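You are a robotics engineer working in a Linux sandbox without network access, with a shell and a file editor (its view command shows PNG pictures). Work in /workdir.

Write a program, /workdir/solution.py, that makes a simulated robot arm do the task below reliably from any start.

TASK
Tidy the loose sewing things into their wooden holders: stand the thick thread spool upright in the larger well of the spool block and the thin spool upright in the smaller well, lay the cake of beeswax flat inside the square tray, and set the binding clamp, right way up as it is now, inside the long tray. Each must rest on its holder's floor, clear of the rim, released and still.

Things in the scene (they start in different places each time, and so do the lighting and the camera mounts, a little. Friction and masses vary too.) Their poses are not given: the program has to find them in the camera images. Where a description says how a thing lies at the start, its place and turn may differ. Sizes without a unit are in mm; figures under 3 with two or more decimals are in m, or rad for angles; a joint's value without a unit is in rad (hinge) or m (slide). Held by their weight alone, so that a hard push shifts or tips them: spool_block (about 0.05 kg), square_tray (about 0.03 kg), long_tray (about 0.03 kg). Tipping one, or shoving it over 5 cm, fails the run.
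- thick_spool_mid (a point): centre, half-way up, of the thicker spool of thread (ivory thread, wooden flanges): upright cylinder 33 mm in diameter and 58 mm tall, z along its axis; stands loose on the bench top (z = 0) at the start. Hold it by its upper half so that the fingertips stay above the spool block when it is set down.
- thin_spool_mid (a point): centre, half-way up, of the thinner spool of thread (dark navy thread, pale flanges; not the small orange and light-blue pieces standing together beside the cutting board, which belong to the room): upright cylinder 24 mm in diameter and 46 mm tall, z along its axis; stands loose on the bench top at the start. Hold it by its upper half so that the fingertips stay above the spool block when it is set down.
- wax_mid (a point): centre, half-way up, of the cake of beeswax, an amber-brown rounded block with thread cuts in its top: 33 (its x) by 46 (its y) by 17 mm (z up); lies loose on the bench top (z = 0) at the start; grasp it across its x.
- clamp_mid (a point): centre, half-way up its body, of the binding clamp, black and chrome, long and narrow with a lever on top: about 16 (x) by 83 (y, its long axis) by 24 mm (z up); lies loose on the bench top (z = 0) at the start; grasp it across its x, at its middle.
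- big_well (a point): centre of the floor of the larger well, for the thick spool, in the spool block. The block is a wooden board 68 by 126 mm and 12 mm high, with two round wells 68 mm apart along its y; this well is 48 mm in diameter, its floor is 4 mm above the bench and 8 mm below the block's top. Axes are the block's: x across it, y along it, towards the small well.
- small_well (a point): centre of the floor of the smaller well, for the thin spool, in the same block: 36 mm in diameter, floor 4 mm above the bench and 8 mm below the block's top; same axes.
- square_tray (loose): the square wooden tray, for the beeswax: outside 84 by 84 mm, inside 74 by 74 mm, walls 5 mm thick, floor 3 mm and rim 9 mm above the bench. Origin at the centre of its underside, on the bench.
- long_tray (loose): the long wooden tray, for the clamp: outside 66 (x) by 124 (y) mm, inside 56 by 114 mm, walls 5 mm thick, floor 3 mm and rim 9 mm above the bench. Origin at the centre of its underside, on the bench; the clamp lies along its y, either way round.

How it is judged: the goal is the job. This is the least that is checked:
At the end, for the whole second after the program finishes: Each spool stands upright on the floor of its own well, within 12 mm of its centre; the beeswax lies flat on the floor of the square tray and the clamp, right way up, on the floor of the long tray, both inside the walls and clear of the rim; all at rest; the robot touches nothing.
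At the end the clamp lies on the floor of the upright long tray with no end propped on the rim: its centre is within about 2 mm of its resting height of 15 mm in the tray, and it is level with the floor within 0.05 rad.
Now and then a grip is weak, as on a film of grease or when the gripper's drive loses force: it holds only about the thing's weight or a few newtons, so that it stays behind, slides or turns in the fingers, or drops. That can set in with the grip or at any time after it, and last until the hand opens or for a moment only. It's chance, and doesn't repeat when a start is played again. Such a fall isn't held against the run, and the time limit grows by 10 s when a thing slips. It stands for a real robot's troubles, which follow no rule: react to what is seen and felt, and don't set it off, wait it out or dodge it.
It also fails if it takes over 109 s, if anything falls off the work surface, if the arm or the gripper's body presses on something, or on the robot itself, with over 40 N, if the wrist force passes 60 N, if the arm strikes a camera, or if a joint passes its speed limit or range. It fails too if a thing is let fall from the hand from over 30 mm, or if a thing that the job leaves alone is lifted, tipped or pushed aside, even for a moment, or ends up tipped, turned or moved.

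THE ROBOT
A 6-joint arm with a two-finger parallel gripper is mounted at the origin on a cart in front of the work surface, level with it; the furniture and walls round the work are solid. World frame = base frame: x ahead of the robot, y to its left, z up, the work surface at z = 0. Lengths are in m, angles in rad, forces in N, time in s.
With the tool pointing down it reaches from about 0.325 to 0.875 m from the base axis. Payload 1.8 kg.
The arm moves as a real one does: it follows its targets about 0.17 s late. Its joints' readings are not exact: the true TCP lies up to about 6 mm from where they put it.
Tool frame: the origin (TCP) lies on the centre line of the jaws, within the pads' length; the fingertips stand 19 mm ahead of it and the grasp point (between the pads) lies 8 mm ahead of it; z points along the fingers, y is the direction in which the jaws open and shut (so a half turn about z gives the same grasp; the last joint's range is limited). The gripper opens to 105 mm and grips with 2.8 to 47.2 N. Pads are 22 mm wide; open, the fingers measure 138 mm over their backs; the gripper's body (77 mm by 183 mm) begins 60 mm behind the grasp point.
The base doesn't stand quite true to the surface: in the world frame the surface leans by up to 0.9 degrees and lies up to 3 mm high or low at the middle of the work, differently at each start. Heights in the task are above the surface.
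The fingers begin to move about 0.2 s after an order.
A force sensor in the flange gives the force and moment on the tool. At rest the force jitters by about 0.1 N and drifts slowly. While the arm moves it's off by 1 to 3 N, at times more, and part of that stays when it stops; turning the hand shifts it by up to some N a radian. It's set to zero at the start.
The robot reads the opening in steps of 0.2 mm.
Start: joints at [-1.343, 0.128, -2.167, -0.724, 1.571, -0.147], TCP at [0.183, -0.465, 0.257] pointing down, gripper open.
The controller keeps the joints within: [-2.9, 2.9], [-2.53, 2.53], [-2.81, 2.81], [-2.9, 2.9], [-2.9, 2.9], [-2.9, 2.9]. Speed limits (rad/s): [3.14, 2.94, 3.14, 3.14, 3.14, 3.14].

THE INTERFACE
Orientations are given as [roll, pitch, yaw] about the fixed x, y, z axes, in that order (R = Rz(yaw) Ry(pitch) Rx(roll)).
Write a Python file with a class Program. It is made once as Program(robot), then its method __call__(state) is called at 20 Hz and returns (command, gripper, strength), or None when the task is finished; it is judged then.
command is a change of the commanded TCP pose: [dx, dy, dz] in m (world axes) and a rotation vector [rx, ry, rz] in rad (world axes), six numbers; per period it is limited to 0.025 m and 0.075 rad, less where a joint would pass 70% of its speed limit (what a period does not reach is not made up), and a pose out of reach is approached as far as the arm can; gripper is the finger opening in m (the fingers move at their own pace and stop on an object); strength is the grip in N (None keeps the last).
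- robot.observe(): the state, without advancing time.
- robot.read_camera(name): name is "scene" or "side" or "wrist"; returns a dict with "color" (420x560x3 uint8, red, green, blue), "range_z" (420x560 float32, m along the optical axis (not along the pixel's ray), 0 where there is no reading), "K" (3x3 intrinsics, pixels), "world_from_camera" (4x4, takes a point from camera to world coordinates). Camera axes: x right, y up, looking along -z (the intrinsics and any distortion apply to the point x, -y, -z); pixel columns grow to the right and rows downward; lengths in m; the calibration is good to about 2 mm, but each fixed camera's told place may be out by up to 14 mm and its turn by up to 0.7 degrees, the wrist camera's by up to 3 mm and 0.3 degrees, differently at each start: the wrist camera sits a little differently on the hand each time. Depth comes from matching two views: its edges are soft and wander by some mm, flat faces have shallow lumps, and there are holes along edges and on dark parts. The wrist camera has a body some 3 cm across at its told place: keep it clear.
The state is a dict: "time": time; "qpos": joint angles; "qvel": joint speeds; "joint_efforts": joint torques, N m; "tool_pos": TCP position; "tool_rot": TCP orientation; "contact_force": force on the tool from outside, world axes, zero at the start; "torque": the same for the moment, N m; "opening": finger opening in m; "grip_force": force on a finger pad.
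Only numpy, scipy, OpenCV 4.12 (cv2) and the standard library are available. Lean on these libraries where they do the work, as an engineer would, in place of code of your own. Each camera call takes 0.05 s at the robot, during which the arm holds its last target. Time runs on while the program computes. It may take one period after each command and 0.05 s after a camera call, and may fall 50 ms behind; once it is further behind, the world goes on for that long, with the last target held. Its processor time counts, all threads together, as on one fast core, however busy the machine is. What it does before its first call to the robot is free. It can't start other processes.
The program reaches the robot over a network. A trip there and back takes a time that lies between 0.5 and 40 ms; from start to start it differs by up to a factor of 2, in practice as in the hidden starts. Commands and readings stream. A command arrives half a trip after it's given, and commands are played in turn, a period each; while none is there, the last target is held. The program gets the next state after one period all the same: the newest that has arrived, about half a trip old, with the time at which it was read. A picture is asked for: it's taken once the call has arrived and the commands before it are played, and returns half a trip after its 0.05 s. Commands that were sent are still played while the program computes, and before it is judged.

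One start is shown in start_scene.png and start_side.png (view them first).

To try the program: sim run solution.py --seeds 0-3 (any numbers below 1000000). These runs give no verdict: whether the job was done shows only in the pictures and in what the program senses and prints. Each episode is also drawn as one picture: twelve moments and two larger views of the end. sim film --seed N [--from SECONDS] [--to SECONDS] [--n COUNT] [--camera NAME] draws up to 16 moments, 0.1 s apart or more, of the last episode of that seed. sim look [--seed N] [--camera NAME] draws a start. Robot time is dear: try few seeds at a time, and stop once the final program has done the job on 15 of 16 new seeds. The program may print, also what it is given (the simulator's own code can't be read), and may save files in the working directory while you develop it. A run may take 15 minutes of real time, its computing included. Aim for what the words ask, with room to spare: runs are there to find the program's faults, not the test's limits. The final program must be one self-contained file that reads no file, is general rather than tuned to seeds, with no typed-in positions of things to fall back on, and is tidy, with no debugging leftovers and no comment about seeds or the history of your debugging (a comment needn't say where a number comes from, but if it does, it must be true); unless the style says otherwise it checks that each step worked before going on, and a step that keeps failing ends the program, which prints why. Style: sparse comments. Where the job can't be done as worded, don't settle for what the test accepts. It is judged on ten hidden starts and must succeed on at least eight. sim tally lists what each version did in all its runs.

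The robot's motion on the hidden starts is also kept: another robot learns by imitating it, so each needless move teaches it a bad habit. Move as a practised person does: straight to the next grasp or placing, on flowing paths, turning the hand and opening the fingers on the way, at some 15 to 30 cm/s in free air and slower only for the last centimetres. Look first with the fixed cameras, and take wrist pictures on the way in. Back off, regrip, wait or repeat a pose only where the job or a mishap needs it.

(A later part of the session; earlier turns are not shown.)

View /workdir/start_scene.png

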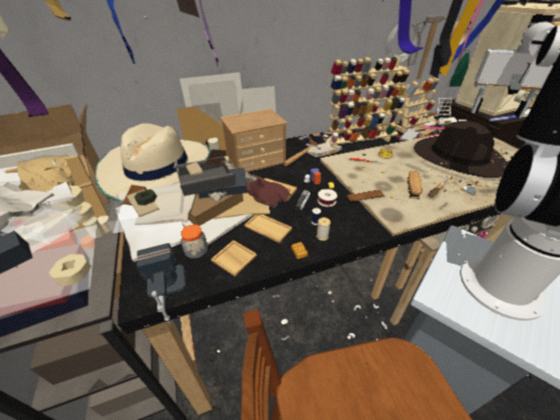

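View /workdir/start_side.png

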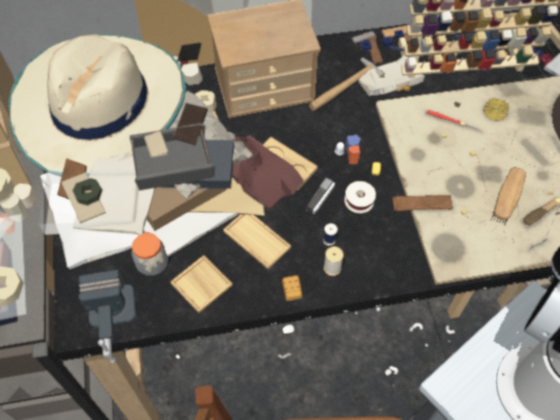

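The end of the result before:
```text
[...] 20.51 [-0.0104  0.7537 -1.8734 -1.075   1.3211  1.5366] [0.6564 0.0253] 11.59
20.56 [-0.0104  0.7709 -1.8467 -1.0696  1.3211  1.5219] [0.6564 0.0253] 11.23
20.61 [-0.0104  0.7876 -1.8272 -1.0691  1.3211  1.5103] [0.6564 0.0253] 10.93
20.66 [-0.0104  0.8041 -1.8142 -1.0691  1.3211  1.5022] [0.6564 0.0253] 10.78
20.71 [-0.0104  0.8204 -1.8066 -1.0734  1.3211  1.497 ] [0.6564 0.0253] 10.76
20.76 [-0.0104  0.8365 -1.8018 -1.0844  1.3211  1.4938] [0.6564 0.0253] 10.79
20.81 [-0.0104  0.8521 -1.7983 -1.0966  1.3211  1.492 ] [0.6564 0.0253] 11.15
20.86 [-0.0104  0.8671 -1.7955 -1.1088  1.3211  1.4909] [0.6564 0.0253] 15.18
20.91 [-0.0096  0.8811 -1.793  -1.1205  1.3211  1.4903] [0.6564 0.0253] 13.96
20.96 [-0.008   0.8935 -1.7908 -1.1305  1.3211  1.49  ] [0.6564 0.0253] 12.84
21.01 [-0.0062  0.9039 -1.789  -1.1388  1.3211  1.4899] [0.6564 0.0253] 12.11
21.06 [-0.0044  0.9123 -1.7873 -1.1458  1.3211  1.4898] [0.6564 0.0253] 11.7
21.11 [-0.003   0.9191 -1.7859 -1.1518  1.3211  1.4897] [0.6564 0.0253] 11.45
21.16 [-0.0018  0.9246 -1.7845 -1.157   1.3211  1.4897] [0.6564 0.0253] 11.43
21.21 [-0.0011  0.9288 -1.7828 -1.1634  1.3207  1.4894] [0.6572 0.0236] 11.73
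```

```bash
cd /workdir && wc -l solution.py && sed -n 1,560p solution.py
```

```bash
cd /workdir && sed -n '560,1200p' solution.py | head -c 29000
```

```text
1393 solution.py
"""Tidy two spools, a cake of beeswax and a binding clamp into their wooden holders.

Pictures are fused into top-down evidence maps, in which the things are found by their known
outlines, also where they are partly hidden. A hand pose is (x, y, z, yaw, lean), the lean being a
turn about the jaw axis. The job is a generator that is advanced once a period.
"""
import time
from collections import deque
from dataclasses import dataclass, replace
from itertools import product

import cv2
import numpy as np
from scipy import fft, ndimage
from scipy.optimize import least_squares
from scipy.spatial import cKDTree
from scipy.spatial.transform import Rotation

cv2.setNumThreads(1)

DT = 0.05
CELL = 0.0025
CORNER = np.array([0.20, -0.40])  # of the mapped area ahead of the robot
GRID = (320, 400)
CELL_XY = (np.moveaxis(np.indices(GRID), 0, -1) * CELL + CORNER).astype(np.float32)
IN_REACH = np.abs(np.linalg.norm(CELL_XY, axis=-1) - 0.6) < 0.275

TIP = 0.019
PAD_HALF_WIDTH = 0.011
PAD_THICKNESS = 0.009
PAD_HEEL = -0.0262
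FINGER = 0.0165


@dataclass(frozen=True)
class Kind:
    name: str
    width: float
    length: float
    height: float
    period: float = np.pi  # turn after which it looks the same; 0 if it is round
    holder: str = ""
    seat: float = 0.0  # place in the holder, along its length
    floor: float = 0.0
    grip: float = 0.0  # height of the fingertips above its underside
    turn: float = 0.0  # from its own length to the one given here

    def crosswise(self):
        """The same thing, to be taken by its ends."""
        return replace(self, width=self.length, length=self.width, turn=np.pi / 2)


BIG_WELL, SMALL_WELL = (-0.031, 0.024), (0.037, 0.018)  # place along the block, radius
THINGS = {k.name: k for k in (
    Kind("thick spool", 0.033, 0.033, 0.058, 0, "block", BIG_WELL[0], 0.004, 0.034),
    Kind("thin spool", 0.024, 0.024, 0.046, 0, "block", SMALL_WELL[0], 0.004, 0.025),
    Kind("wax", 0.033, 0.046, 0.017, np.pi, "square tray", 0, 0.003, 0.007),
    Kind("clamp", 0.020, 0.081, 0.023, np.pi, "long tray", 0, 0.003, 0.008))}
HOLDERS = {k.name: k for k in (
    Kind("block", 0.068, 0.126, 0.012, np.pi),
    Kind("square tray", 0.084, 0.084, 0.009, np.pi / 2),
    Kind("long tray", 0.066, 0.124, 0.009, np.pi))}
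KINDS = THINGS | HOLDERS


@dataclass
class Fix:
    """Where a thing or holder was found; angle is the heading of its length."""
    xy: np.ndarray
    angle: float
    score: float = 0.0
    doubt: float = 0.0
    close: bool = True  # seen by the wrist camera
    base: float = 0.0  # height of its underside
    lying: bool = False  # on its side; angle is then the heading of its top


class Failure(Exception):
    """The job can't go on."""


class Mishap(Exception):
    """A step went wrong and can be tried again."""


class Bump(Mishap):
    """The hand or its load touched something too early."""
    wrench = None


class Slip(Mishap):
    """The load has left the fingers."""


class WeakGrip(Mishap):
    """The pads no longer press as ordered."""


def heading(angle):
    return np.array([np.cos(angle), np.sin(angle)])


def wrap(angle, period=2 * np.pi):
    return (angle + period / 2) % period - period / 2


def local(xy, centre, angle):
    """Coordinates along and across an outline."""
    d = xy - centre
    return d @ heading(angle), d @ heading(angle + np.pi / 2)


def outside(kind, along, across):
    """Signed distance from an outline."""
    if not kind.period:
        return np.hypot(along, across) - kind.width / 2
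    return np.maximum(np.abs(along) - kind.length / 2, np.abs(across) - kind.width / 2)


def footprint(kind, fix, margin):
    """The map's cells within a margin of an outline."""
    if fix.lying:
        kind = replace(kind, width=kind.length, length=kind.height, period=np.pi)
    mask = np.zeros(GRID, bool)
    box = tuple(slice(max(k - 36, 0), k + 36) for k in cell_of(fix.xy))
    mask[box] = outside(kind, *local(CELL_XY[box], fix.xy, fix.angle)) < margin
    return mask


def top_line(kind, flip):
    """Corners (along, up) of a thing's upper side, seen from the side."""
    if kind.name != "clamp" or kind.turn:
        return np.array([[-kind.length / 2, kind.height], [kind.length / 2, kind.height]])
    line = np.array([[-40, 19], [10, 23], [13, 28], [35, 28], [37, 22], [40, 21]]) / 1000
    return line[::-1] * [-1, 1] if flip else line


def cell_of(xy):
    ij = np.rint((xy - CORNER) / CELL).astype(int)
    return np.clip(ij[..., 0], 0, GRID[0] - 1), np.clip(ij[..., 1], 0, GRID[1] - 1)


def grow(image, radius):
    disc = cv2.getStructuringElement(cv2.MORPH_ELLIPSE, (2 * radius + 1,) * 2)
    if image.dtype == bool:
        return cv2.dilate(image.view(np.uint8), disc).view(bool)
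    return cv2.dilate(image, disc)


def biggest(mask):
    count, labels, stats, _ = cv2.connectedComponentsWithStats(mask.view(np.uint8))
    return labels == 1 + stats[1:, 4].argmax() if count > 1 else mask


# ---------------------------------------------------------------- pictures

def camera_points(shot, depth):
    k = shot["K"]
    u = ((np.arange(depth.shape[1]) - k[0, 2]) / k[0, 0]).astype(np.float32)
    v = ((np.arange(depth.shape[0]) - k[1, 2]) / k[1, 1]).astype(np.float32)
    return cv2.merge([depth * u, depth * -v[:, None], -depth])


def calibrate_wrist(shot, state):
    """The wrist camera's told pose in the tool frame, and its offset, measured on the open fingers."""
    tool = np.eye(4)
    tool[:3, :3] = Rotation.from_euler("xyz", state["tool_rot"]).as_matrix()
    tool[:3, 3] = state["tool_pos"]
    mount = np.linalg.inv(tool) @ shot["world_from_camera"]
    x, y, z = cv2.transform(camera_points(shot, shot["range_z"]), mount[:3])[shot["range_z"] > 0].T
    back = state["opening"] / 2 + PAD_THICKNESS

    def middle(values, chosen, expected):
        return np.median(values[chosen]) if chosen.sum() > 20 else expected

    inner = (np.abs(z + 0.042) < 0.008) & (np.abs(x) < 0.006)
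    dy = np.mean([middle(y, inner & (np.abs(y - s * back) < 0.006), s * back) for s in (-1, 1)])
    pad = np.abs(np.abs(y - dy) - back + 0.004) < 0.002
    side = middle(x, pad & (np.abs(z + 0.006) < 0.012) & (np.abs(x - 0.012) < 0.008), PAD_HALF_WIDTH)
    heel = middle(z, pad & (np.abs(z - PAD_HEEL) < 0.008) & (np.abs(x - side + 0.008) < 0.005), PAD_HEEL)
    return mount, np.clip([side - PAD_HALF_WIDTH, dy, heel - PAD_HEEL], -0.004, 0.004)


class View:
    """One picture: heights above the bench, colour classes, and what they say about the map."""

    def __init__(self, shot, bench, mount=None, offset=None, loaded=False):
        self.close = mount is not None
        self.K, self.pose = shot["K"], shot["world_from_camera"].copy()
        depth = cv2.medianBlur(shot["range_z"], 3)
        points = camera_points(shot, depth)
        square = np.ones((3, 3), np.uint8)
        step = cv2.morphologyEx(depth, cv2.MORPH_GRADIENT, square)
        self.valid = depth > 0
        self.smooth = self.valid & (step < depth * np.float32(10 / self.K[0, 0]))
        if self.close:
            self.pose[:3, 3] -= self.pose[:3, :3] @ mount[:3, :3].T @ offset
            self.in_tool = cv2.transform(points, np.c_[mount[:3, :3], mount[:3, 3] - offset])
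            hand = cv2.inRange(self.in_tool, (-0.045, -0.11, -0.14), (0.045, 0.11, TIP + 0.003))
            if loaded:
                hand |= cv2.inRange(self.in_tool, (-0.055, -0.025, -0.06), (0.055, 0.025, 0.065))
            self.sharp = self.smooth
            self.valid = self.valid & (depth < 0.65) & (cv2.dilate(hand, np.ones((13, 13), np.uint8)) == 0)
            self.smooth = self.smooth & self.valid
        self.points = cv2.transform(points, self.pose[:3])
        self.colour = cv2.GaussianBlur(shot["color"], (3, 3), 0.7)
        self.classify()
        self.bench = self.fit_bench(bench)
        self.height = cv2.transform(self.points, np.array([[-self.bench[1], -self.bench[2], 1, -self.bench[0]]]))
        self.slack = 0.0035 if self.close else 0.009
        self.bare = self.valid & self.dark & (np.abs(self.height) < self.slack)

    def classify(self):
        hsv = cv2.cvtColor(self.colour, cv2.COLOR_RGB2HSV)

        def within(low, high):
            return cv2.inRange(hsv, low, high) > 0

        rich = 185 if self.close else 138
        self.wood = within((11, 52, 100), (33, rich, 255))
        self.amber = within((13, rich + 1, 70 if self.close else 130), (24, 255, 255))
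        self.white = within((0, 0, 105), (180, 70, 255))
        self.bright = within((0, 0, 175), (180, rich, 255))
        self.cloth = within((0, 70, 45), (7, 150, 200)) | within((172, 70, 45), (180, 150, 200))
        self.grey = (within((0, 0, 0), (180, 75, 135)) | within((0, 0, 0), (180, 255, 40))) & ~self.cloth
        self.dark = (self.grey | within((0, 0, 0), (180, 130, 99))) & ~self.wood

    def fit_bench(self, prior):
        """Plane z = a + b x + c y through the bare bench, drawn weakly to the prior."""
        p = self.points[::4, ::4][(self.dark & self.smooth)[::4, ::4]].astype(float)
        p = p[IN_REACH[cell_of(p[:, :2])]]
        rows, plane = np.c_[np.ones(len(p)), p[:, :2]], prior
        pull = np.diag([1.0, 0.3, 0.3])
        for band in (0.025, 0.012, 0.008) if not self.close else (0.012, 0.005, 0.0025, 0.0025):
            on = np.abs(p[:, 2] - rows @ plane) < band
            if on.sum() < 150:
                return prior
            a = rows[on]
            plane = np.linalg.solve(a.T @ a + pull, a.T @ p[on, 2] + pull @ prior)
        return plane

    def homography(self, level):
        """From map cells at a height above the bench to pixels."""
        a, b, c = self.bench
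        x0, y0 = CORNER
        world = np.array([[0, CELL, x0], [CELL, 0, y0], [c * CELL, b * CELL, a + b * x0 + c * y0 + level], [0, 0, 1]])
        return self.K @ np.diag([1, -1, -1]) @ (np.linalg.inv(self.pose) @ world)[:3]

    def evidence(self):
        """Maps with 1 where a kind's surface is seen, -1 where a ray passes through, 0 if hidden."""
        height = np.where(self.smooth if self.close else self.valid, self.height, np.float32(1))
        height[self.bare] = 0
        if self.close:
            classes = [self.wood, self.amber, self.white, self.grey & ~self.bare, self.wood]
        else:
            # From afar, depth rounds small things off: their tops get the height of their peaks.
            peak = grow(np.where(self.valid, self.height, np.float32(0)), 5)
            tops = self.bright & (peak > 0.033) & (peak < 0.07)
            height[tops] = np.where(peak[tops] > 0.051, 0.058, 0.046)
            broad = grow(~grow(~self.bright, 4), 8)
            metal = (self.grey | self.white) & ~self.bare & ~grow(self.bright & self.wood, 3) & ~broad & (peak < 0.03)
            classes = [self.wood & (height < 0.016), self.amber, tops & self.white, metal, tops]
        code = self.bare.view(np.uint8).copy()
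        for bit, chosen in enumerate(classes, 1):
            code |= chosen.view(np.uint8) << bit
        wood, amber, white, metal, flange = 2, 4, 8, 16, 32
        flags = cv2.INTER_NEAREST | cv2.WARP_INVERSE_MAP
        hit, free = {}, {}
        for level in (3.5, 10, 16, 21, 46, 58):
            h = self.homography(level / 1000)
            gap = cv2.warpPerspective(height, h, GRID[::-1], flags=flags, borderValue=1) - np.float32(level / 1000)
            codes = cv2.warpPerspective(code, h, GRID[::-1], flags=flags)
            hit[level] = codes * (np.abs(gap) < self.slack)
            free[level] = (gap < -self.slack) | (codes & 1 > 0)

        def seen(colour, *levels):
            return np.bitwise_or.reduce([hit[z] for z in levels]) & colour > 0

        def layer(present, absent):
            return present.view(np.int8) - (absent & ~present).view(np.int8)

        low = free[3.5] | free[10] | free[16]
        thick = seen(flange, 58)
        return {"wood": layer(seen(wood, 3.5, 10), free[3.5] | seen(white, 10)),
                "relief": layer(seen(wood, 10), seen(wood, 3.5)) * np.int8(self.close),
                "wax": layer(seen(amber, 3.5, 10, 16), low),
                "clamp": layer(seen(metal, 10, 16, 21), low),
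                "thin spool": layer(seen(white, 46) & ~grow(thick, 2), low | free[46] | thick),
                "thick spool": layer(thick, low | free[58])}

    def dark_lines(self):
        """Cells with thin dark lines on wood, such as the walls of the wells."""
        contrast = cv2.morphologyEx(self.colour[..., 1], cv2.MORPH_BLACKHAT, np.ones((5, 5))) * ~grow(~self.wood, 1)
        return cv2.warpPerspective(contrast, self.homography(0.008), GRID[::-1], flags=cv2.WARP_INVERSE_MAP) > 20

    def skyline(self):
        """Highest point seen in each cell, with and without cloth; -1 where there is none."""
        keep = (self.smooth & (self.height > -0.02) & (self.height < 0.22))[::2, ::2]
        cells = np.ravel_multi_index(cell_of(self.points[::2, ::2, :2][keep]), GRID)
        heights, firm = self.height[::2, ::2][keep], ~grow(self.cloth, 2)[::2, ::2][keep]
        maps = np.full((2, GRID[0] * GRID[1]), -1, np.float32)
        np.maximum.at(maps[0], cells, heights)
        np.maximum.at(maps[1], cells[firm], heights[firm])
        return maps.reshape(2, *GRID)

    def work_area(self):
        """Cells of the dark bench top, with what stands on it or lies under cloth; and the cloth's cells."""
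        def patch(pixels):
            cells = np.zeros(GRID, bool)
            cells[cell_of(self.points[pixels][:, :2])] = True
            return biggest(~grow(~grow(cells, 1), 2))

        cloth = patch(self.cloth & self.valid & (np.abs(self.height - 0.04) < 0.03))
        near = ndimage.distance_transform_edt(~patch(self.bare)) * CELL < 0.09
        bench = ndimage.distance_transform_edt(near) * CELL > 0.078
        return (bench | grow(cloth, 6)) & IN_REACH, cloth

    def shows(self, kind, fix, flip):
        """Whether the thing's top is where it should be; None if that is out of sight."""
        along, across = np.meshgrid(np.linspace(-0.35, 0.35, 15) * kind.length, np.linspace(-0.25, 0.25, 5) * kind.width)
        xy = fix.xy + along.reshape(-1, 1) * heading(fix.angle) + across.reshape(-1, 1) * heading(fix.angle + np.pi / 2)
        tops = fix.base + np.interp(along.ravel(), *top_line(kind, flip).T)
        world = np.c_[xy, tops + self.bench[0] + xy @ self.bench[1:]]
        pixels = (world - self.pose[:3, 3]) @ self.pose[:3, :3] * [1, -1, -1] @ self.K.T
        u, v = np.rint(pixels[:, :2] / pixels[:, 2:]).astype(int).T
        inside = (u >= 0) & (u < self.height.shape[1]) & (v >= 0) & (v < self.height.shape[0])
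        u, v = u[inside], v[inside]
        gaps = self.height[v, u] - tops[inside]
        gaps = gaps[self.valid[v, u] & ~self.cloth[v, u] & (gaps < 0.013)]
        return np.mean(np.abs(gaps) < 0.003) > 0.5 if len(gaps) > 35 else None

    def wood_outline(self):
        """For pixels on a border of wood against bench: where their rays meet the bench, and their run per height."""
        low = self.valid & (self.height < 0.015)
        edge = self.wood & grow(~self.wood, 1) & grow(self.dark, 2) & ~grow(~low, 3)
        v, u = np.nonzero(edge)
        rays = np.c_[(u - self.K[0, 2]) / self.K[0, 0], (self.K[1, 2] - v) / self.K[1, 1], -np.ones(len(u))]
        rays, eye = rays @ self.pose[:3, :3].T, self.pose[:3, 3]
        a, slope = self.bench[0], self.bench[1:]
        run = rays[:, :2] / (rays[:, 2] - rays[:, :2] @ slope)[:, None]
        foot = eye[:2] - run * (eye[2] - a - eye[:2] @ slope)
        reach = np.linalg.norm(np.c_[foot, np.zeros(len(u))] - eye, axis=1)
        return np.c_[foot, run, reach]


# ---------------------------------------------------------------- finding things

def block_relief(along, across):
    """1 on the spool block's top, -1 in its wells."""
    well = np.minimum(*[np.hypot(along - at, across) - radius for at, radius in (BIG_WELL, SMALL_WELL)])
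    return (outside(HOLDERS["block"], along, across) < -0.002) * np.clip(well / 0.003, -1, 1)


class Matcher:
    """Scores every place and turn of an outline in a window of the evidence maps."""

    def __init__(self, kind):
        self.kind = kind
        self.size = n = 128 if kind.name in HOLDERS else 80
        self.angles = np.arange(0, kind.period - 1e-6, np.radians(5)) if kind.period else np.zeros(1)
        offsets = np.stack(np.meshgrid(*[fft.fftfreq(n, 1 / n) * CELL] * 2, indexing="ij"), -1)
        stencils = []
        for angle in self.angles:
            along, across = local(offsets, 0, angle)
            d = outside(kind, along, across)
            parts = [np.clip(0.5 - d / CELL, 0, 1), (d > 0.005) & (d < 0.011)]
            if kind.name == "block":
                parts += [np.abs(d) < 0.003, (block_relief(along, across) + block_relief(-along, across)) / 2]
            elif kind.name in HOLDERS:
                parts += [np.abs(d) < 0.003, -1.0 * (d < -0.007)]
            stencils.append(parts)
        self.spectra = np.conj(fft.rfft2(np.array(stencils, np.float32)))
        self.area = stencils[0][0].sum()
        self.span = int(n / 2 - (np.hypot(kind.width, kind.length) / 2 + 0.005) / CELL)

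    def window(self, image, i, j):
        return cv2.getRectSubPix(image, (self.size + 1,) * 2, (int(j), int(i)))[:-1, :-1]

    def match(self, near, area, evidence, *details):
        """Mean and spread of the poses that fit about as well as the best."""
        kind, n, span = self.kind, self.size, self.span
        i, j = cell_of(near)
        e = self.window(evidence, i, j)
        seen, empty = np.maximum(e, 0), np.maximum(-e, 0)
        layers = [seen - 2 * empty, -1.5 * seen] + [self.window(d, i, j) for d in details]
        spectrum = sum(self.spectra[:, k] * s for k, s in enumerate(fft.rfft2(np.array(layers))))
        inner = slice(n // 2 - span, n // 2 + span + 1)
        scores = fft.irfft2(spectrum, (n, n))[:, inner, inner]
        scores -= self.area * (1 - self.window(area.astype(np.float32), i, j)[inner, inner])
        best, softness = scores.max(), 2 + 0.004 * self.area
        a, di, dj = np.nonzero(scores > best - 5 * softness)
        weights = np.exp((scores[a, di, dj] - best) / softness)
        weights /= weights.sum()
        xy = CORNER + CELL * (np.c_[i + di, j + dj] - span)
        first = self.angles[a[weights.argmax()]]
        turns = wrap(self.angles[a] - first, kind.period or 1)
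        centre, turn = weights @ xy, weights @ turns
        spread = ((xy - centre) ** 2).sum(1) + ((turns - turn) * kind.length / 3) ** 2
        return Fix(centre, first + turn, best / self.area, np.sqrt(weights @ spread))


def fit_outline(kind, fix, outline):
    """Refine a holder's pose on its silhouette; also gives how far off its seats may be."""
    near = np.abs(outside(kind, *local(outline[:, :2], fix.xy, fix.angle))) < 0.025
    foot, run, reach = np.split(outline[near], [2, 4], axis=1)
    reach = reach[:, 0]
    half = np.array([kind.length, kind.width] * 2) / 2
    start = np.r_[fix.xy, fix.angle]
    pose, prior = start.copy(), np.diag([1 / 0.015, 1 / 0.015, 1 / 0.25]) ** 2
    information = prior
    for band in (0.007, 0.005, 0.003, 0.003, 0.002):
        normals = heading(pose[2] + np.arange(4) * np.pi / 2)
        gaps = (foot - pose[:2]) @ normals + np.minimum(kind.height * run @ normals, 0) - half
        side = gaps.argmax(1)
        miss = gaps.max(1) + reach * 0.001
        normal = normals.T[side]
        lever = ((foot - pose[:2]) * normal[:, ::-1] * [-1, 1]).sum(1)
        rows = np.c_[-normal, lever]
        weights = np.maximum(1 - (miss / band) ** 2, 0) ** 2 / (0.012 * reach) ** 2
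        information = (rows.T * weights) @ rows + prior
        pose -= np.linalg.solve(information, (rows.T * weights) @ miss + prior @ (pose - start))
    variance = np.diag(np.linalg.inv(information))
    return pose[:2], pose[2], np.sqrt(variance @ [1, 1, (kind.length / 3) ** 2])


class Bench:
    """What is known of the work surface."""

    def __init__(self):
        self.matchers = {name: Matcher(kind) for name, kind in KINDS.items()}
        self.plane = np.zeros(3)
        self.fixes = {}
        self.sums = {name: np.zeros((2, *GRID), np.float32) for name in (*THINGS, "wood", "relief")}
        self.sky = np.full((2, *GRID), -1, np.float32)
        self.outline = np.zeros((0, 5))
        self.unseen = np.ones(GRID, bool)
        self.placed = {}
        self.strays = {}  # for a thing that got loose: where, and the heights without it
        self.updates = 0
        self.far_fixes = {}
        self.far_maps = self.far_sky = self.area = self.cloth = self.cover = self.tall = None

    def level(self, xy):
        return self.plane[0] + xy @ self.plane[1:]

    def add(self, view):
        maps = view.evidence()
        if not view.close:
            self.far_maps = maps | {"lines": view.dark_lines()}
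            self.far_sky = np.array([cv2.morphologyEx(m, cv2.MORPH_CLOSE, np.ones((3, 3))) for m in view.skyline()])
            self.area, self.cloth = view.work_area()
            self.tall = grow(self.far_sky[1] > 0.072, 8)
            sheets = ndimage.binary_propagation(self.cloth, mask=self.cloth | (np.abs(self.far_sky[0] - 0.042) < 0.03))
            self.cover = grow(sheets & grow(self.cloth, 24), 4)
            return
        yield
        self.plane = view.bench
        eye = view.pose[:3, 3].astype(np.float32)
        squared = (CELL_XY[..., 0] - eye[0]) ** 2 + (CELL_XY[..., 1] - eye[1]) ** 2 + eye[2] ** 2
        weight = (np.float32(0.1) / squared) ** 2
        for name, layer in maps.items():
            self.sums[name][0] += weight * layer
            self.sums[name][1] += weight * np.abs(layer)
        np.maximum(self.sky, view.skyline(), out=self.sky)
        self.unseen = ~grow(self.sky[0] > -0.5, 2)
        self.outline = np.r_[self.outline, view.wood_outline()]

    def fused(self, name):
        """The wrist camera's evidence, and the fixed camera's where the wrist has not looked."""
        total, weight = self.sums[name]
        far = self.far_maps[name] * self.unseen
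        return np.where(weight > 0, total / (weight + np.float32(1e-9)), far)

    def sure(self, name):
        fix = self.fixes.get(name)
        if fix is None or not fix.close:
            return False
        if name == "block":
            return fix.score > 0.25 and fix.doubt < 0.002
        return fix.score > 0.22 and fix.doubt < 0.004 or fix.score > 0.13 and fix.doubt < 0.0025

    def credible(self, fix, enough):
        """A poor match counts only where something covers the place."""
        return fix.score > (0.05 if self.cover[cell_of(fix.xy)] else enough)

    def seen_close(self, name, fix):
        layer = "wood" if name in HOLDERS else name
        cells = footprint(KINDS[name], fix, 0)
        near = (self.sums[layer][0][cells] > 0).sum()
        far = ((self.far_maps[layer][cells] > 0) & self.unseen[cells] & (self.sums[layer][1][cells] == 0)).sum()
        return near > (0.5 if name in HOLDERS else 2) * far

    def settle(self, name, fix):
        """Keep a match; a holder's is refined if the wrist camera has seen it."""
        kind = KINDS[name]
        fix.close = self.seen_close(name, fix)
        if name in HOLDERS and fix.close:
            fix.xy, fix.angle, error = fit_outline(kind, fix, self.outline)
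            fix.doubt = error if fix.doubt < 0.007 else fix.doubt
        if name == "block":
            cells = footprint(kind, fix, 0)
            along, across = local(CELL_XY[cells], fix.xy, fix.angle)
            vote = self.fused("relief")[cells] @ (block_relief(along, across) - block_relief(-along, across))
            # With the wells out of sight, the small one is taken to be the nearer to the robot.
            if vote - 80 * np.sign(heading(fix.angle) @ fix.xy) < 0:
                fix.angle += np.pi
        self.fixes[name] = fix

    def spots(self, evidence, smallest, count):
        """Middles of the biggest patches of evidence."""
        _, _, stats, middles = cv2.connectedComponentsWithStats(grow((evidence > 0.3) & self.area, 1).view(np.uint8))
        order = [k for k in np.argsort(-stats[:, 4]) if k and stats[k, 4] > smallest]
        return [CORNER + CELL * middles[k, ::-1] for k in order[:count]]

    def find_holders(self):
        wood, relief = self.fused("wood"), 0.6 * self.fused("relief")
        edges = np.zeros(GRID, np.float32)
        edges[cell_of(self.outline[:, :2] + 0.005 * self.outline[:, 2:4])] = 1.5
        missing = []

        def take(name, fix):
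            self.settle(name, fix)
            taken = footprint(HOLDERS[name], fix, 0.006)
            wood[taken], edges[taken] = -1, 0

        for name in HOLDERS:
            used = any(THINGS[thing].holder == name for thing in self.placed)
            if used or self.sure(name) and self.fixes[name].score > 0.7:
                take(name, self.fixes[name])
            else:
                missing.append(name)
            yield
        found = []
        for spot in self.spots(wood, 40, len(missing) + 5) if missing else ():
            found += [(self.matchers[name].match(spot, self.area, wood, edges, relief), name) for name in missing]
            yield
        for name in missing:
            self.fixes.pop(name, None)
        taken = []
        for fix, name in sorted(found, key=lambda f: -self.merit(*f)):
            if name not in self.fixes and self.credible(fix, 0.45) and all(np.linalg.norm(fix.xy - t) > 0.07 for t in taken):
                self.settle(name, fix)
                taken.append(fix.xy)

    def merit(self, fix, name):
        """From afar only its wells tell the block from the long tray."""
        wells = self.far_maps["lines"][footprint(HOLDERS[name], fix, -0.011)].mean() > 0.025
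        return fix.score * self.matchers[name].area * (1.2 if wells == (name == "block") else 1)

    def find_thing(self, name):
        kind, evidence, area = THINGS[name], self.fused(name), self.area & ~self.tall
        for other, fix in self.placed.items():
            area &= ~footprint(THINGS[other], fix, 0.012)
        known = self.fixes.get(name) if self.sure(name) else None
        spots = [known.xy] if known and known.score > 0.45 else self.spots(evidence, 20, 5)
        fixes = [self.matchers[name].match(spot, area, evidence) for spot in spots]
        fixes = [fix for fix in fixes if self.credible(fix, 0.22) and (kind.period or fix.score > 0.22)]
        if fixes:
            self.settle(name, max(fixes, key=lambda f: f.score * (2 if self.seen_close(name, f) else 1)))
        else:
```

```text
        else:
            self.fixes.pop(name, None)
        far = self.far_fixes.get(name)
        if far and far.score > 0.45 and not self.sure(name) and evidence[footprint(kind, far, 0)].mean() > -0.5:
            self.fixes[name] = far

    def register(self):
        """Shift the fixed camera's maps onto the wrist camera's, by the things both have seen."""
        moves = [self.fixes[name].xy - fix.xy for name, fix in self.far_fixes.items()
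                 if self.sure(name) and fix.score > 0.5]
        moves = [m for m in moves if np.linalg.norm(m) < 0.04]
        cells = np.rint(np.median(moves or [[0, 0]], axis=0) / CELL).astype(int)
        if cells.any():
            self.far_maps = {name: np.roll(m, cells, (0, 1)) for name, m in self.far_maps.items()}
            self.far_sky = np.roll(self.far_sky, cells, (1, 2))
            masks = [self.area, self.cloth, self.cover, self.tall]
            self.area, self.cloth, self.cover, self.tall = np.roll(masks, cells, (1, 2))
            for fix in self.far_fixes.values():
                fix.xy = fix.xy + cells * CELL

    def find_stray(self, name, view):
        """Find a thing that got loose, however it lies, as something new of about its size."""
        kind, (last, before) = THINGS[name], self.strays[name]
        points, heights = view.points[view.smooth & ~view.cloth], view.height[view.smooth & ~view.cloth]
        cells = cell_of(points[:, :2])
        new = (heights > before[cells] + 0.005) & (heights > 0.011) & (heights < 0.08) & self.area[cells]
        points, heights, cells = points[new, :2], heights[new], (cells[0][new], cells[1][new])
        marked = np.zeros(GRID, bool)
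        marked[cells] = True
        count, labels = cv2.connectedComponents(grow(marked, 1).view(np.uint8))
        labels, found = labels[cells], []
        for label in np.flatnonzero(np.bincount(labels, minlength=count) > 150):
            xy, up = points[labels == label], heights[labels == label]
            top = np.percentile(up, 93)
            lying = not kind.period and top < kind.height - 0.004
            upper = xy[up > top - (0.45 * kind.width if lying else 0.012 if name == "clamp" else 0.007)]
            centre, (length, width), degrees = cv2.minAreaRect(upper * np.float32(1000))
            if length < width:
                length, width, degrees = width, length, degrees + 90
            size = np.array([length, width]) / 1000
            if np.all(np.abs(size - [kind.height if lying else kind.length, kind.width]) < [0.011, 0.012]):
                base = max(top - (kind.width if lying else top_line(kind, False)[:, 1].max()) - 0.0005, 0)
                found.append(Fix(np.array(centre) / 1000, np.radians(degrees), 1.0, 0.001, True, base, lying))
        if found:
            self.fixes[name] = min(found, key=lambda f: np.linalg.norm(f.xy - last))
        return bool(found)

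    def erase(self, sky, name):
        """Take a thing out of a height map."""
        kind, fix = THINGS[name], self.fixes[name]
        sky[..., footprint(kind, fix, 0.007)] *= sky[..., footprint(kind, fix, 0.007)] > fix.base + kind.height + 0.009

    def forget(self, name):
        """A thing has been taken up, or is no longer where it was."""
        self.erase(self.sky, name)
        self.erase(self.far_sky, name)
        self.sums[name][:] = self.far_maps[name][:] = 0
        self.far_fixes.pop(name, None)
        self.placed.pop(name, None)
        del self.fixes[name]

    def heights(self):
        """Height maps with and without cloth; the fixed camera's soft depth counts for tall or unseen parts."""
        sky = np.maximum(self.sky, self.far_sky * (self.unseen | (self.far_sky > 0.066)))
        for name, fix in self.placed.items():
            sky = np.maximum(sky, footprint(THINGS[name], fix, 0.002) * np.float32(fix.base + THINGS[name].height))
        return np.maximum(sky, 0)

    def update(self, view, names):
        """Take in a picture and look for the named things in turn, in pieces that each fit in a period."""
        yield from self.add(view)
        for name in names:
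            yield
            if name == "holders":
                self.register()
                yield from self.find_holders()
            elif name not in self.strays or not (self.find_stray(name, view) or self.sure(name)):
                self.find_thing(name)
            self.updates += view.close and name == names[0]
        if not view.close:
            self.far_fixes = {name: replace(fix) for name, fix in self.fixes.items()}


# ---------------------------------------------------------------- the hand

SHOULDER, UPPER_ARM, FOREARM, WRIST_LINK, WRIST_OFFSET, HAND = 0.277, 0.3937, 0.3212, 0.2038, 0.0731, 0.1972
FLANGE = 0.164  # from the force sensor to the TCP
STICTION = 0.0013  # the arm ends a descent this far above its target
GRIP = 18.0
UNREACHABLE = 1000.0  # cost of a pose


def orientation(poses):
    yaw, lean = poses[..., 3], poses[..., 4]
    cy, sy, cl, sl = np.cos(yaw), np.sin(yaw), np.cos(lean), np.sin(lean)
    rows = [[cy * cl, sy, cy * sl], [sy * cl, -cy, sy * sl], [sl, 0 * yaw, -cl]]
    return np.moveaxis(np.array(rows), (0, 1), (-2, -1))


def reach(poses):
    """Whether the joints allow these poses with the wrist clear of the base, and the forearm's room over the bench."""
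    axes = orientation(poses)
    wrist = poses[:, :3] - HAND * axes[:, :, 2]
    q1 = np.arctan2(wrist[:, 1], wrist[:, 0]) - np.arcsin(WRIST_OFFSET / np.hypot(wrist[:, 0], wrist[:, 1]))
    radial = heading(q1).T
    out, up = np.einsum("ni,nij->nj", radial, axes[:, :2]), axes[:, 2]
    pitch = np.arctan2(-up[:, 2], out[:, 2])
    link = out * np.sin(pitch)[:, None] + up * np.cos(pitch)[:, None]
    q6 = q1 - poses[:, 3] + wrap(np.arctan2(-link[:, 1], link[:, 0]) - q1 + poses[:, 3])
    r = (wrist[:, :2] * radial).sum(1) - WRIST_LINK * np.sin(pitch)
    z = wrist[:, 2] - WRIST_LINK * np.cos(pitch)
    bend = (r ** 2 + (z - SHOULDER) ** 2 - UPPER_ARM ** 2 - FOREARM ** 2) / (2 * UPPER_ARM * FOREARM)
    elbow = np.arccos(np.clip(bend, -1, 1))
    q2 = np.arctan2(r, z - SHOULDER) - np.arctan2(FOREARM * np.sin(elbow), UPPER_ARM + FOREARM * np.cos(elbow))
    q4 = pitch - q2 - elbow
    return (np.abs(q6) < 2.8) & (np.abs(q4) < 2.75) & (elbow > 0.35) & (elbow < 2.72) & (r > 0.14), z - 0.12


def reachable(poses):
    allowed, room = reach(poses)
    return allowed & (room > 0)


def lattice(*axes):
    return np.array(list(product(*axes)))


BODY = np.r_[lattice([-0.0385, 0.0385], np.linspace(-0.0915, 0.0915, 21), [-0.052, -0.085, -0.12]),
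             lattice(np.linspace(-0.029, 0.029, 7), [-0.0915, -0.07, 0.07, 0.0915], [-0.052]),
             lattice([0.06, 0.08, 0.1], [0, 0.019, 0.038], [-0.114]),
             lattice([-0.045, 0.045], [-0.03, 0, 0.03], [-0.16, -0.2, -0.24])]


def fingers(opening):
    across = opening / 2 + np.linspace(0, FINGER, 4)
    return lattice(np.linspace(-PAD_HALF_WIDTH, PAD_HALF_WIDTH, 4), np.r_[across, -across], [TIP, -0.005, -0.03])


@dataclass
class Hold:
    """How a thing sits in the jaws: the middle of its underside in the tool frame, and the lean that levels it."""
    kind: Kind
    foot: np.ndarray
    lean: float
    flip: bool = False

    def points(self):
        kind = self.kind
        box = lattice(np.linspace(-0.5, 0.5, 9) * kind.length, np.array([-0.5, 0, 0.5]) * kind.width, [0, kind.height])
        return self.foot + box @ orientation(np.array([0, 0, 0, 0, self.lean]))


@dataclass
class Grasp:
    cost: float
    kind: Kind
    yaw: float
    lean: float
    opening: float


def measure_hold(view, hold):
    """Fit the thing's side profile to what is seen between the pads; None if it isn't there."""
    between = cv2.inRange(view.in_tool, (-0.06, -0.004, -0.045), (0.06, 0.004, 0.07)) > 0
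    points = view.in_tool[between & view.sharp & ~view.cloth & (view.height > 0.014)][:, ::2].astype(float)
    if len(points) < 80:
        return None
    points = points[::len(points) // 200 + 1]
    kind, fits = hold.kind, []
    for slide, turn in ((0, 0), (0.01, 0), (0.004, 0.4), (0.004, -0.4), (0, 0.9), (0, -0.9)):
        for flip in (False, True) if kind == THINGS["clamp"] else (False,):
            top = top_line(kind, flip)
            corners = np.r_[[[top[0, 0], 0]], top, [[top[-1, 0], 0]]]
            profile = cKDTree(np.concatenate([np.linspace(a, b, 120) for a, b in zip(corners, corners[1:])]))

            def misses(p):
                along, down = local(points, p[:2], p[2])
                return profile.query(np.c_[along, -down])[0]

            start = np.array([hold.foot[0], hold.foot[2] + slide, hold.lean + turn])
            p = least_squares(misses, start, loss="cauchy", f_scale=0.001, x_scale=[1, 1, 40], max_nfev=14).x
            fits.append((np.mean(misses(p) < 0.0018), Hold(kind, np.array([p[0], 0, p[1]]), p[2], flip)))
        share, best = max(fits, key=lambda f: f[0])
        if share > 0.65:
            break
    if share < 0.35:
        return None
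    return replace(best, lean=hold.lean) if abs(best.lean - hold.lean) < (0.04 if kind.length * kind.height > 0.001 else 0.08) else best


class Clearance:
    """How the hand clears what stands on the bench."""

    def __init__(self, bench, picking=None, placing=None):
        self.bench = bench
        everything, firm = bench.heights()
        self.skyline = grow(everything, 6)
        if picking:
            bench.erase(firm, picking)
        if placing:
            firm[footprint(HOLDERS[placing[0]], placing[1], 0.006) & (firm < 0.016)] = 0
        self.rings = [grow(firm, radius) for radius in (1, 3, 6)]

    def depths(self, poses, points, maps):
        """How deep each pose's lowest point is in each map."""
        world = poses[:, None, :3] + points @ orientation(poses).transpose(0, 2, 1)
        cells, heights = cell_of(world[..., :2]), world[..., 2] - self.bench.level(world[..., :2])
        return np.array([(m[cells] - heights).max(1) for m in maps])

    def cost(self, poses, opening):
        cost = np.where(reachable(poses), 0, UNREACHABLE)
        for points, weights, give in ((BODY, (6, 2, 0.5), -0.004), (fingers(opening), (3, 1, 0.15), 0.001)):
            depths = np.maximum(self.depths(poses, points, self.rings) - give, 0)
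            cost += weights @ (np.minimum(depths / 0.004, 1) + 15 * depths)
        return cost

    def route(self, start, goal, points, lift=0.0, overlook=False, steep=False):
        """Waypoints on an arch from start to above goal, clear of the skyline; a steep end gives a view of the goal."""
        span = np.linalg.norm(goal[:2] - start[:2])
        share = np.linspace(0, 1, 33)
        poses = start + share[:, None] * (goal - start)
        z = poses[:, 2] + self.depths(poses, np.r_[BODY, points], [self.skyline])[0] + 0.014
        z = np.maximum(z, poses[:, 2] - reach(poses)[1])
        z[0], z[-1] = max(z[0], start[2], lift), max(z[-1] + 0.01, goal[2] + 0.035)
        hover = raised(goal, z[-1] - goal[2])
        if steep:
            z[-1] = max(z[-1], min(z[-1] + 0.06, goal[2] + 0.11))
        if overlook:
            z[(1 - share) * span > 0.13] = np.maximum(z[(1 - share) * span > 0.13], 0.2)
        z[16] = max(z[16], (z[0] + z[-1]) / 2 + 0.06 * span * (not overlook))
        hull = [0]
        while hull[-1] < 32:
            k = hull[-1]
            hull.append(32 - np.argmax(((z[k + 1:] - z[k]) / (share[k + 1:] - share[k]))[::-1]))
        poses[:, 2] = z
        return [(poses[k], 0.27 if k else 0.18) for k in hull] + [(hover, 0.13)]


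class Arm:
    """Runs a point along waypoints and commands a running mean of it, which rounds the corners."""

    BLEND = np.array([1, 2, 3, 4, 3, 2, 1]) / 16
    TURN_RATE, LEAN_RATE = 1.3, 0.7

    def __init__(self, state):
        self.commanded = np.r_[state["tool_pos"], state["tool_rot"][2], 0.0]
        self.stop_at(self.commanded)

    def stop_at(self, pose):
        self.lead, self.path = pose.copy(), []
        self.trail = deque([pose.copy()] * len(self.BLEND), len(self.BLEND))

    def duration(self, change, speed):
        return max(np.linalg.norm(change[:3]) / speed, abs(change[3]) / self.TURN_RATE, abs(change[4]) / self.LEAN_RATE)

    def time_left(self):
        starts = [self.lead] + [pose for pose, _ in self.path]
        return sum(self.duration(pose - start, speed) for start, (pose, speed) in zip(starts, self.path))

    def resting(self):
        return not self.path and np.allclose(self.trail[0], self.lead)

    def step(self):
        left = DT
        while self.path and left > 0:
            goal, speed = self.path[0]
            needed = self.duration(goal - self.lead, speed)
            self.lead = self.path.pop(0)[0] if needed <= left else self.lead + (goal - self.lead) * left / needed
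            left -= needed
        self.trail.append(self.lead)
        old, self.commanded = self.commanded, self.BLEND @ np.array(self.trail)
        move = self.commanded[:3] - old[:3]
        move *= min(1, 0.024 / max(np.linalg.norm(move), 1e-9))
        self.commanded[:3] = old[:3] + move
        return np.r_[move, Rotation.from_matrix(orientation(self.commanded) @ orientation(old).T).as_rotvec()]


def raised(pose, height):
    return pose + [0, 0, height, 0, 0]


def pick_poses(kind, fix, level, near_yaw):
    """Candidate grasps, and the hold that each one gives."""
    if kind.period or fix.lying:
        yaws = near_yaw + wrap(fix.angle + kind.turn * (not fix.lying) - near_yaw, np.pi) + np.pi * np.arange(-1, 2)
    else:
        yaws = near_yaw + np.arange(-9, 10) * np.pi / 12
    leans = (-np.pi / 4, np.pi / 4) if fix.lying else (0, -0.25, 0.25, -0.45, 0.45)
    poses, holds = [], []
    for yaw, lean in product(yaws, leans):
        ahead = np.r_[heading(yaw), 0]
        foot = np.r_[fix.xy, level + fix.base]
        drop = TIP * np.cos(lean) + PAD_HALF_WIDTH * abs(np.sin(lean))  # from the TCP to the lowest fingertip corner
        if fix.lying:
            # The fingers point to its underside; swinging to the opposite lean stands it up.
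            under = np.sign(lean) * ahead
            if kind.period and under[:2] @ heading(fix.angle) > 0:
                continue
            tcp = foot + [0, 0, drop + max(kind.length / 2 - 0.011, 0.003)] - max(0.012, 0.029 - kind.height / 2) * under
            foot = foot + [0, 0, kind.length / 2] + kind.height / 2 * under
        else:
            low = kind.grip - 0.006 * abs(lean) * (1 if kind.period else 2)
            tcp = foot + [0, 0, low + drop] - (0.013 if kind.period else 0.008) * np.sin(lean) * ahead
        poses.append(np.r_[tcp, yaw, lean])
        holds.append(Hold(kind, (foot - tcp) @ orientation(poses[-1]), -lean if fix.lying else lean))
    return np.array(poses), holds


def seat_of(kind, holder):
    return holder.xy + kind.seat * heading(holder.angle)


def place_choices(kind, holder, near_yaw):
    """Candidate (yaw, shift along the thing, shift across it)."""
    if not kind.period:
        return lattice(near_yaw + np.arange(-10, 11) * np.pi / 12, [0], [0])
    period = HOLDERS[kind.holder].period
    yaws = near_yaw + wrap(holder.angle + kind.turn - near_yaw, period) + np.arange(-np.pi, 3.2, period)
    shifts = (0, -0.006, 0.006), (0, -0.006, 0.006, -0.011, 0.011)
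    return lattice(yaws, *(shifts[::-1] if kind.turn else shifts))


def place_poses(holder, level, hold, choices):
    kind, poses = hold.kind, np.zeros((len(choices), 5))
    poses[:, 3], poses[:, 4] = choices[:, 0], hold.lean
    poses[:, :2] = seat_of(kind, holder) + (choices[:, 1] * heading(choices[:, 0]) + choices[:, 2] * heading(choices[:, 0] + np.pi / 2)).T
    poses[:, 2] = level + kind.floor
    poses[:, :3] -= orientation(poses) @ hold.foot
    return poses


# ---------------------------------------------------------------- the job

class Program:
    def __init__(self, robot):
        self.bench = Bench()
        self.robot = robot
        self.job = self.tidy()
        self.thoughts = deque()
        self.wrenches = deque(maxlen=16)
        self.opening = 0.105
        self.todo = list(THINGS)
        self.mishaps = dict.fromkeys(THINGS, 0)
        self.bumps = []
        self.peeks = [1.4, 0.3, -0.8]  # ways to look under the cloth, as turns from the way out from the base
        self.state = self.arm = self.mount = self.offset = None
        self.wanted = self.held = self.hold = self.held_width = self.taken_at = self.planned_lean = self.unchecked = None
        self.minding_grip = False
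        self.pictures = 0

    def __call__(self, state):
        began = time.process_time()
        self.state = state
        self.wrenches.append(np.r_[state["contact_force"], state["torque"]])
        self.arm = self.arm or Arm(state)
        while self.thoughts and time.process_time() - began < 0.022:
            if next(self.thoughts[0], "over") == "over":
                self.thoughts.popleft()
        try:
            next(self.job)
        except StopIteration:
            return None
        except (Failure, Mishap) as reason:
            print("Stopped:", reason)
            return None
        return self.arm.step(), self.opening, GRIP

    # sensing

    def push(self):
        """Force and moment that have come up within the last half second."""
        return self.wrenches[-1] - np.median(list(self.wrenches)[:7], axis=0)

    def actual(self):
        return np.r_[self.state["tool_pos"], self.arm.commanded[3:]]

    def look(self):
        shot = self.robot.read_camera("wrist")
        view = View(shot, self.bench.plane, self.mount, self.offset, loaded=bool(self.held))
        if self.held:
            self.check_hold(view)
        if self.unchecked:
            self.check_placed(view)
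        names = ["holders"] + [name for name in self.todo if name != self.held]
        self.thoughts.append(self.bench.update(view, sorted(names, key=lambda name: name != self.wanted)))
        self.pictures += 1

    def check_hold(self, view):
        hold = measure_hold(view, self.hold)
        self.hold = hold or self.hold
        if abs(self.hold.lean - self.planned_lean) > 0.3:
            raise Mishap("it has turned in the fingers")

    def check_placed(self, view):
        hold, before = self.unchecked
        name, self.unchecked = hold.kind.name, None
        fix = self.bench.placed[name]
        if view.shows(hold.kind, replace(fix, angle=fix.angle + hold.kind.turn), hold.flip) in (True, None):
            return
        self.bench.strays[name] = fix.xy, before
        if not (self.bench.find_stray(name, view) and self.seated(name)):
            print(f"The {name} does not sit right in its holder.")
            self.bench.fixes[name] = fix
            self.bench.forget(name)
            self.todo.append(name)

    def seated(self, name):
        """Whether a thing that was found again rests on its holder's floor."""
        kind, fix, holder = THINGS[name], self.bench.fixes[name], self.bench.fixes[THINGS[name].holder]
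        if fix.lying or fix.base > kind.floor + 0.002:
            return False
        if not kind.period:
            return np.linalg.norm(fix.xy - seat_of(kind, holder)) < 0.009
        corners = lattice([-kind.length / 2, kind.length / 2], [-kind.width / 2, kind.width / 2])
        corners = fix.xy + corners @ heading(fix.angle + np.array([0, np.pi / 2]))
        return outside(HOLDERS[kind.holder], *local(corners, holder.xy, holder.angle)).max() < -0.004

    # moving

    def tick(self, limit=18.0):
        """Let a period pass, watching for knocks and for a failing grip."""
        yield
        if np.linalg.norm(self.push()[:3]) > limit:
            bump = Bump("the hand met something")
            bump.wrench = self.push()
            self.arm.stop_at(raised(self.actual(), 0.002))
            raise bump
        if self.held and self.state["opening"] < self.held_width - 0.005:
            raise Slip("it slipped from the fingers")
        if self.held and self.minding_grip and self.state["grip_force"] < GRIP / 2:
            raise WeakGrip("the grip has gone weak")

    def wait(self, seconds=0.0):
        """Until the arm has come to rest and the pictures are worked through."""
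        while not self.arm.resting():
            yield from self.tick()
        for _ in range(round(seconds / DT)):
            yield from self.tick()
        while self.thoughts:
            yield from self.tick()

    def travel(self, aim, opening, overlook=False, steep=False):
        """Go to above the pose that aim() gives, taking pictures and following what they show."""
        arm, start = self.arm, self.actual()
        goal, updates = None, -1
        marks = [1.6, 1.0, 0.25] if overlook else [0.25]
        leaving = bool(self.held or self.unchecked)
        lift = min(start[2], self.bench.level(start[:2]) + 0.055) + 0.035 if self.held else 0
        while goal is None or arm.path or self.bench.updates < self.pictures or leaving or marks:
            if updates != self.bench.updates:
                updates, old, goal = self.bench.updates, goal, aim()
                if old is None or np.linalg.norm(goal[:3] - old[:3]) > 0.012 or np.abs(goal - old)[3:].max() > 0.15:
                    load = self.hold.points() if self.held else fingers(self.state["opening"])
                    points = np.r_[load, fingers(opening)]
                    arm.path = Clearance(self.bench).route(arm.lead, goal, points, lift, overlook, steep and bool(marks))
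                else:
                    path = arm.path or [(arm.lead, 0.1)]
                    arm.path = [(pose + (goal - old) * (k + 1) / len(path), speed) for k, (pose, speed) in enumerate(path)]
            clear = self.actual()[2] > start[2] + 0.03 or arm.resting()
            if leaving and clear:
                leaving = False
                marks = [m for m in marks if arm.time_left() > m + 0.2 or steep]
                self.look()
            elif not leaving and marks and arm.time_left() < marks[0] and self.bench.updates == self.pictures:
                marks.pop(0)
                self.look()
            if not leaving and not self.held and len(marks) < 2:
                self.opening = opening
            yield from self.tick()
        return aim()

    def descend(self, goal, slow, press=0.0):
        """Straight down onto goal, gently for the last stretch; returns just before the arm is there."""
        lead, room = self.arm.lead, Clearance(self.bench)
        slow = min(max(slow, room.depths(goal[None], BODY, room.rings[1:2]).item() + 0.02), lead[2] - goal[2])
        above = np.r_[goal[:2], max(lead[2] - 0.008, goal[2] + slow), goal[3:]]
        self.arm.path = [(above, 0.14), (raised(goal, slow), 0.14), (raised(goal, -STICTION - press), 0.045)]
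        patience = 8
        while self.actual()[2] > goal[2] + 0.0025 and patience:
            patience -= self.arm.resting()
            yield from self.tick(7.0 if self.actual()[2] < lead[2] - 0.005 else 18.0)

    def back_off(self, height):
        """Rise out of a contact."""
        self.arm.path = [(raised(self.arm.lead, height), 0.15)]
        for _ in range(9):
            yield
        self.wrenches = deque([self.wrenches[-1]] * 4, 16)

    # planning

    def shunned(self, poses):
        """Extra cost for poses like those in which the hand has met something."""
        cost = np.zeros(len(poses))
        for bump in self.bumps:
            turn = poses[:, 3] - bump[3]
            alike = (np.abs(wrap(turn, np.pi)) < 0.4) & (np.abs(poses[:, 4] * np.cos(turn) - bump[4]) < 0.12)
            cost += 20 * (alike & (np.linalg.norm(poses[:, :2] - bump[:2], axis=1) < 0.012))
        return cost

    def plan_place(self, holder, hold, yaw, room):
        choices = place_choices(hold.kind, holder, yaw)
        poses = place_poses(holder, self.bench.level(holder.xy), hold, choices)
        cost = room.cost(poses, hold.kind.width + 0.007) + self.shunned(poses) + 25 * np.abs(choices[:, 1:]).sum(1)
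        return choices, cost

    def plan_pick(self, name, holder):
        """The best grasp, with its placing taken into account."""
        fix, here, grasps = self.bench.fixes[name], self.arm.lead, []
        room = Clearance(self.bench, name, (THINGS[name].holder, holder))
        kinds = [THINGS[name], THINGS[name].crosswise()] if THINGS[name].period else [THINGS[name]]
        for kind in kinds[-1:] if fix.lying else kinds:
            poses, holds = pick_poses(kind, fix, self.bench.level(fix.xy), here[3])
            openings = np.minimum(kind.width + np.array([0.018, 0.011]) + 3 * max(fix.doubt - 0.002, 0), 0.105)
            costs = np.array([room.cost(poses, opening) + extra for opening, extra in zip(openings, (0, 0.5))])
            costs += 0.4 * np.abs(poses[:, 3] - here[3]) + 3 * np.abs(poses[:, 4]) + 5 * bool(kind.turn)
            costs += self.shunned(poses) + 3 * np.linalg.norm(fix.xy - here[:2])
            for lean in np.unique(poses[:, 4]):
                alike = np.flatnonzero(poses[:, 4] == lean)
                choices, cost = self.plan_place(holder, holds[alike[0]], here[3], room)
                costs[:, alike] += (cost + 0.4 * np.abs(choices[:, 0] - poses[alike, 3:4])).min(1)
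            narrow, k = np.unravel_index(costs.argmin(), costs.shape)
            grasps.append(Grasp(costs.min(), kind, poses[k, 3], poses[k, 4], openings[narrow]))
            if costs.min() < 6:
                break
        return min(grasps, key=lambda grasp: grasp.cost)

    def known(self, name):
        """Well enough to set off for it."""
        fix = self.bench.fixes.get(name)
        if fix is None or self.bench.sure(name):
            return fix is not None
        return not self.peeks or (fix.score > 0.7 if name in HOLDERS else fix.score > 0.45 and not fix.close)

    def choose(self):
        """The grasp of the handiest thing that can be tidied now, and its holder."""
        options = []
        for name in list(self.todo):
            if self.known(name) and self.known(THINGS[name].holder):
                holder = self.bench.fixes[THINGS[name].holder]
                options.append((self.plan_pick(name, holder), holder))
                yield
        # What got loose comes first: it may lie in another thing's holder.
        return min((option for option in options if option[0].cost < UNREACHABLE), default=(None, None),
                   key=lambda option: (option[0].kind.name not in self.bench.strays, option[0].cost))

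    # steps

    def peek(self):
        """Look under the cloth from a low angle."""
        cloth = CELL_XY[self.bench.cloth]
        if not len(cloth):
            raise Failure("something is out of sight, and there is no cloth to look under")
        middle = cloth.mean(0)
        if self.peeks[0] > 1 and all(self.known(THINGS[name].holder) for name in self.todo):
            self.peeks[:2] = self.peeks[1::-1]  # small things show best from the front, where the cloth is high
        outward = np.arctan2(middle[1], middle[0]) + self.peeks.pop(0)
        poses, costs = [], []
        for swing, aside, back, z in product((-0.2, 0, 0.2), (-0.03, 0, 0.03), (0.07, 0.1, 0.13), (0.07, 0.09, 0.11, 0.14)):
            way = outward + swing
            edge = np.percentile((cloth - middle) @ heading(way), 2)
            xy = middle + (edge - back) * heading(way) + aside * heading(way + np.pi / 2)
            poses.append([*xy, z, wrap(way + np.pi), -0.5])
            costs.append(4 * (z + 0.08) / (back + 0.17) + 15 * abs(aside) + abs(swing))
        poses = np.array(poses)
        room = Clearance(self.bench)
        load = self.hold.points() if self.held else fingers(0.105)
        blocked = room.depths(poses, np.r_[BODY, load], [room.skyline])[0] > -0.008
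        costs = np.array(costs) + 100 * (blocked | ~reachable(poses))
        if costs.min() < 100:
            goal = poses[costs.argmin()]
            yield from self.travel(lambda: goal, 0.105, overlook=not self.pictures)
            self.arm.path = [(goal, 0.14)]
            yield from self.wait(0.1)
            self.look()
            yield from self.wait()

    def close_fingers(self):
        """Grip, and give the width at which the fingers stop."""
        start, self.opening = self.state["opening"], 0.0
        widths = deque(maxlen=3)
        for _ in range(30):
            yield
            widths.append(self.state["opening"])
            if len(widths) == 3 and np.ptp(widths) < 0.0005 and widths[0] < start - 0.002:
                break
        return widths[-1]

    def let_go(self):
        for _ in range(20):
            if self.state["opening"] > self.held_width + 0.002:
                return
            yield
        raise Failure("the fingers won't open")

    def pick(self, grasp, holder):
        bench, name = self.bench, grasp.kind.name
        fix, hold, self.wanted = bench.fixes.get(name), None, name
        if fix is None:
            raise Mishap("it is no longer seen")

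        def aim():
            nonlocal fix, hold
            seen = bench.fixes.g
```

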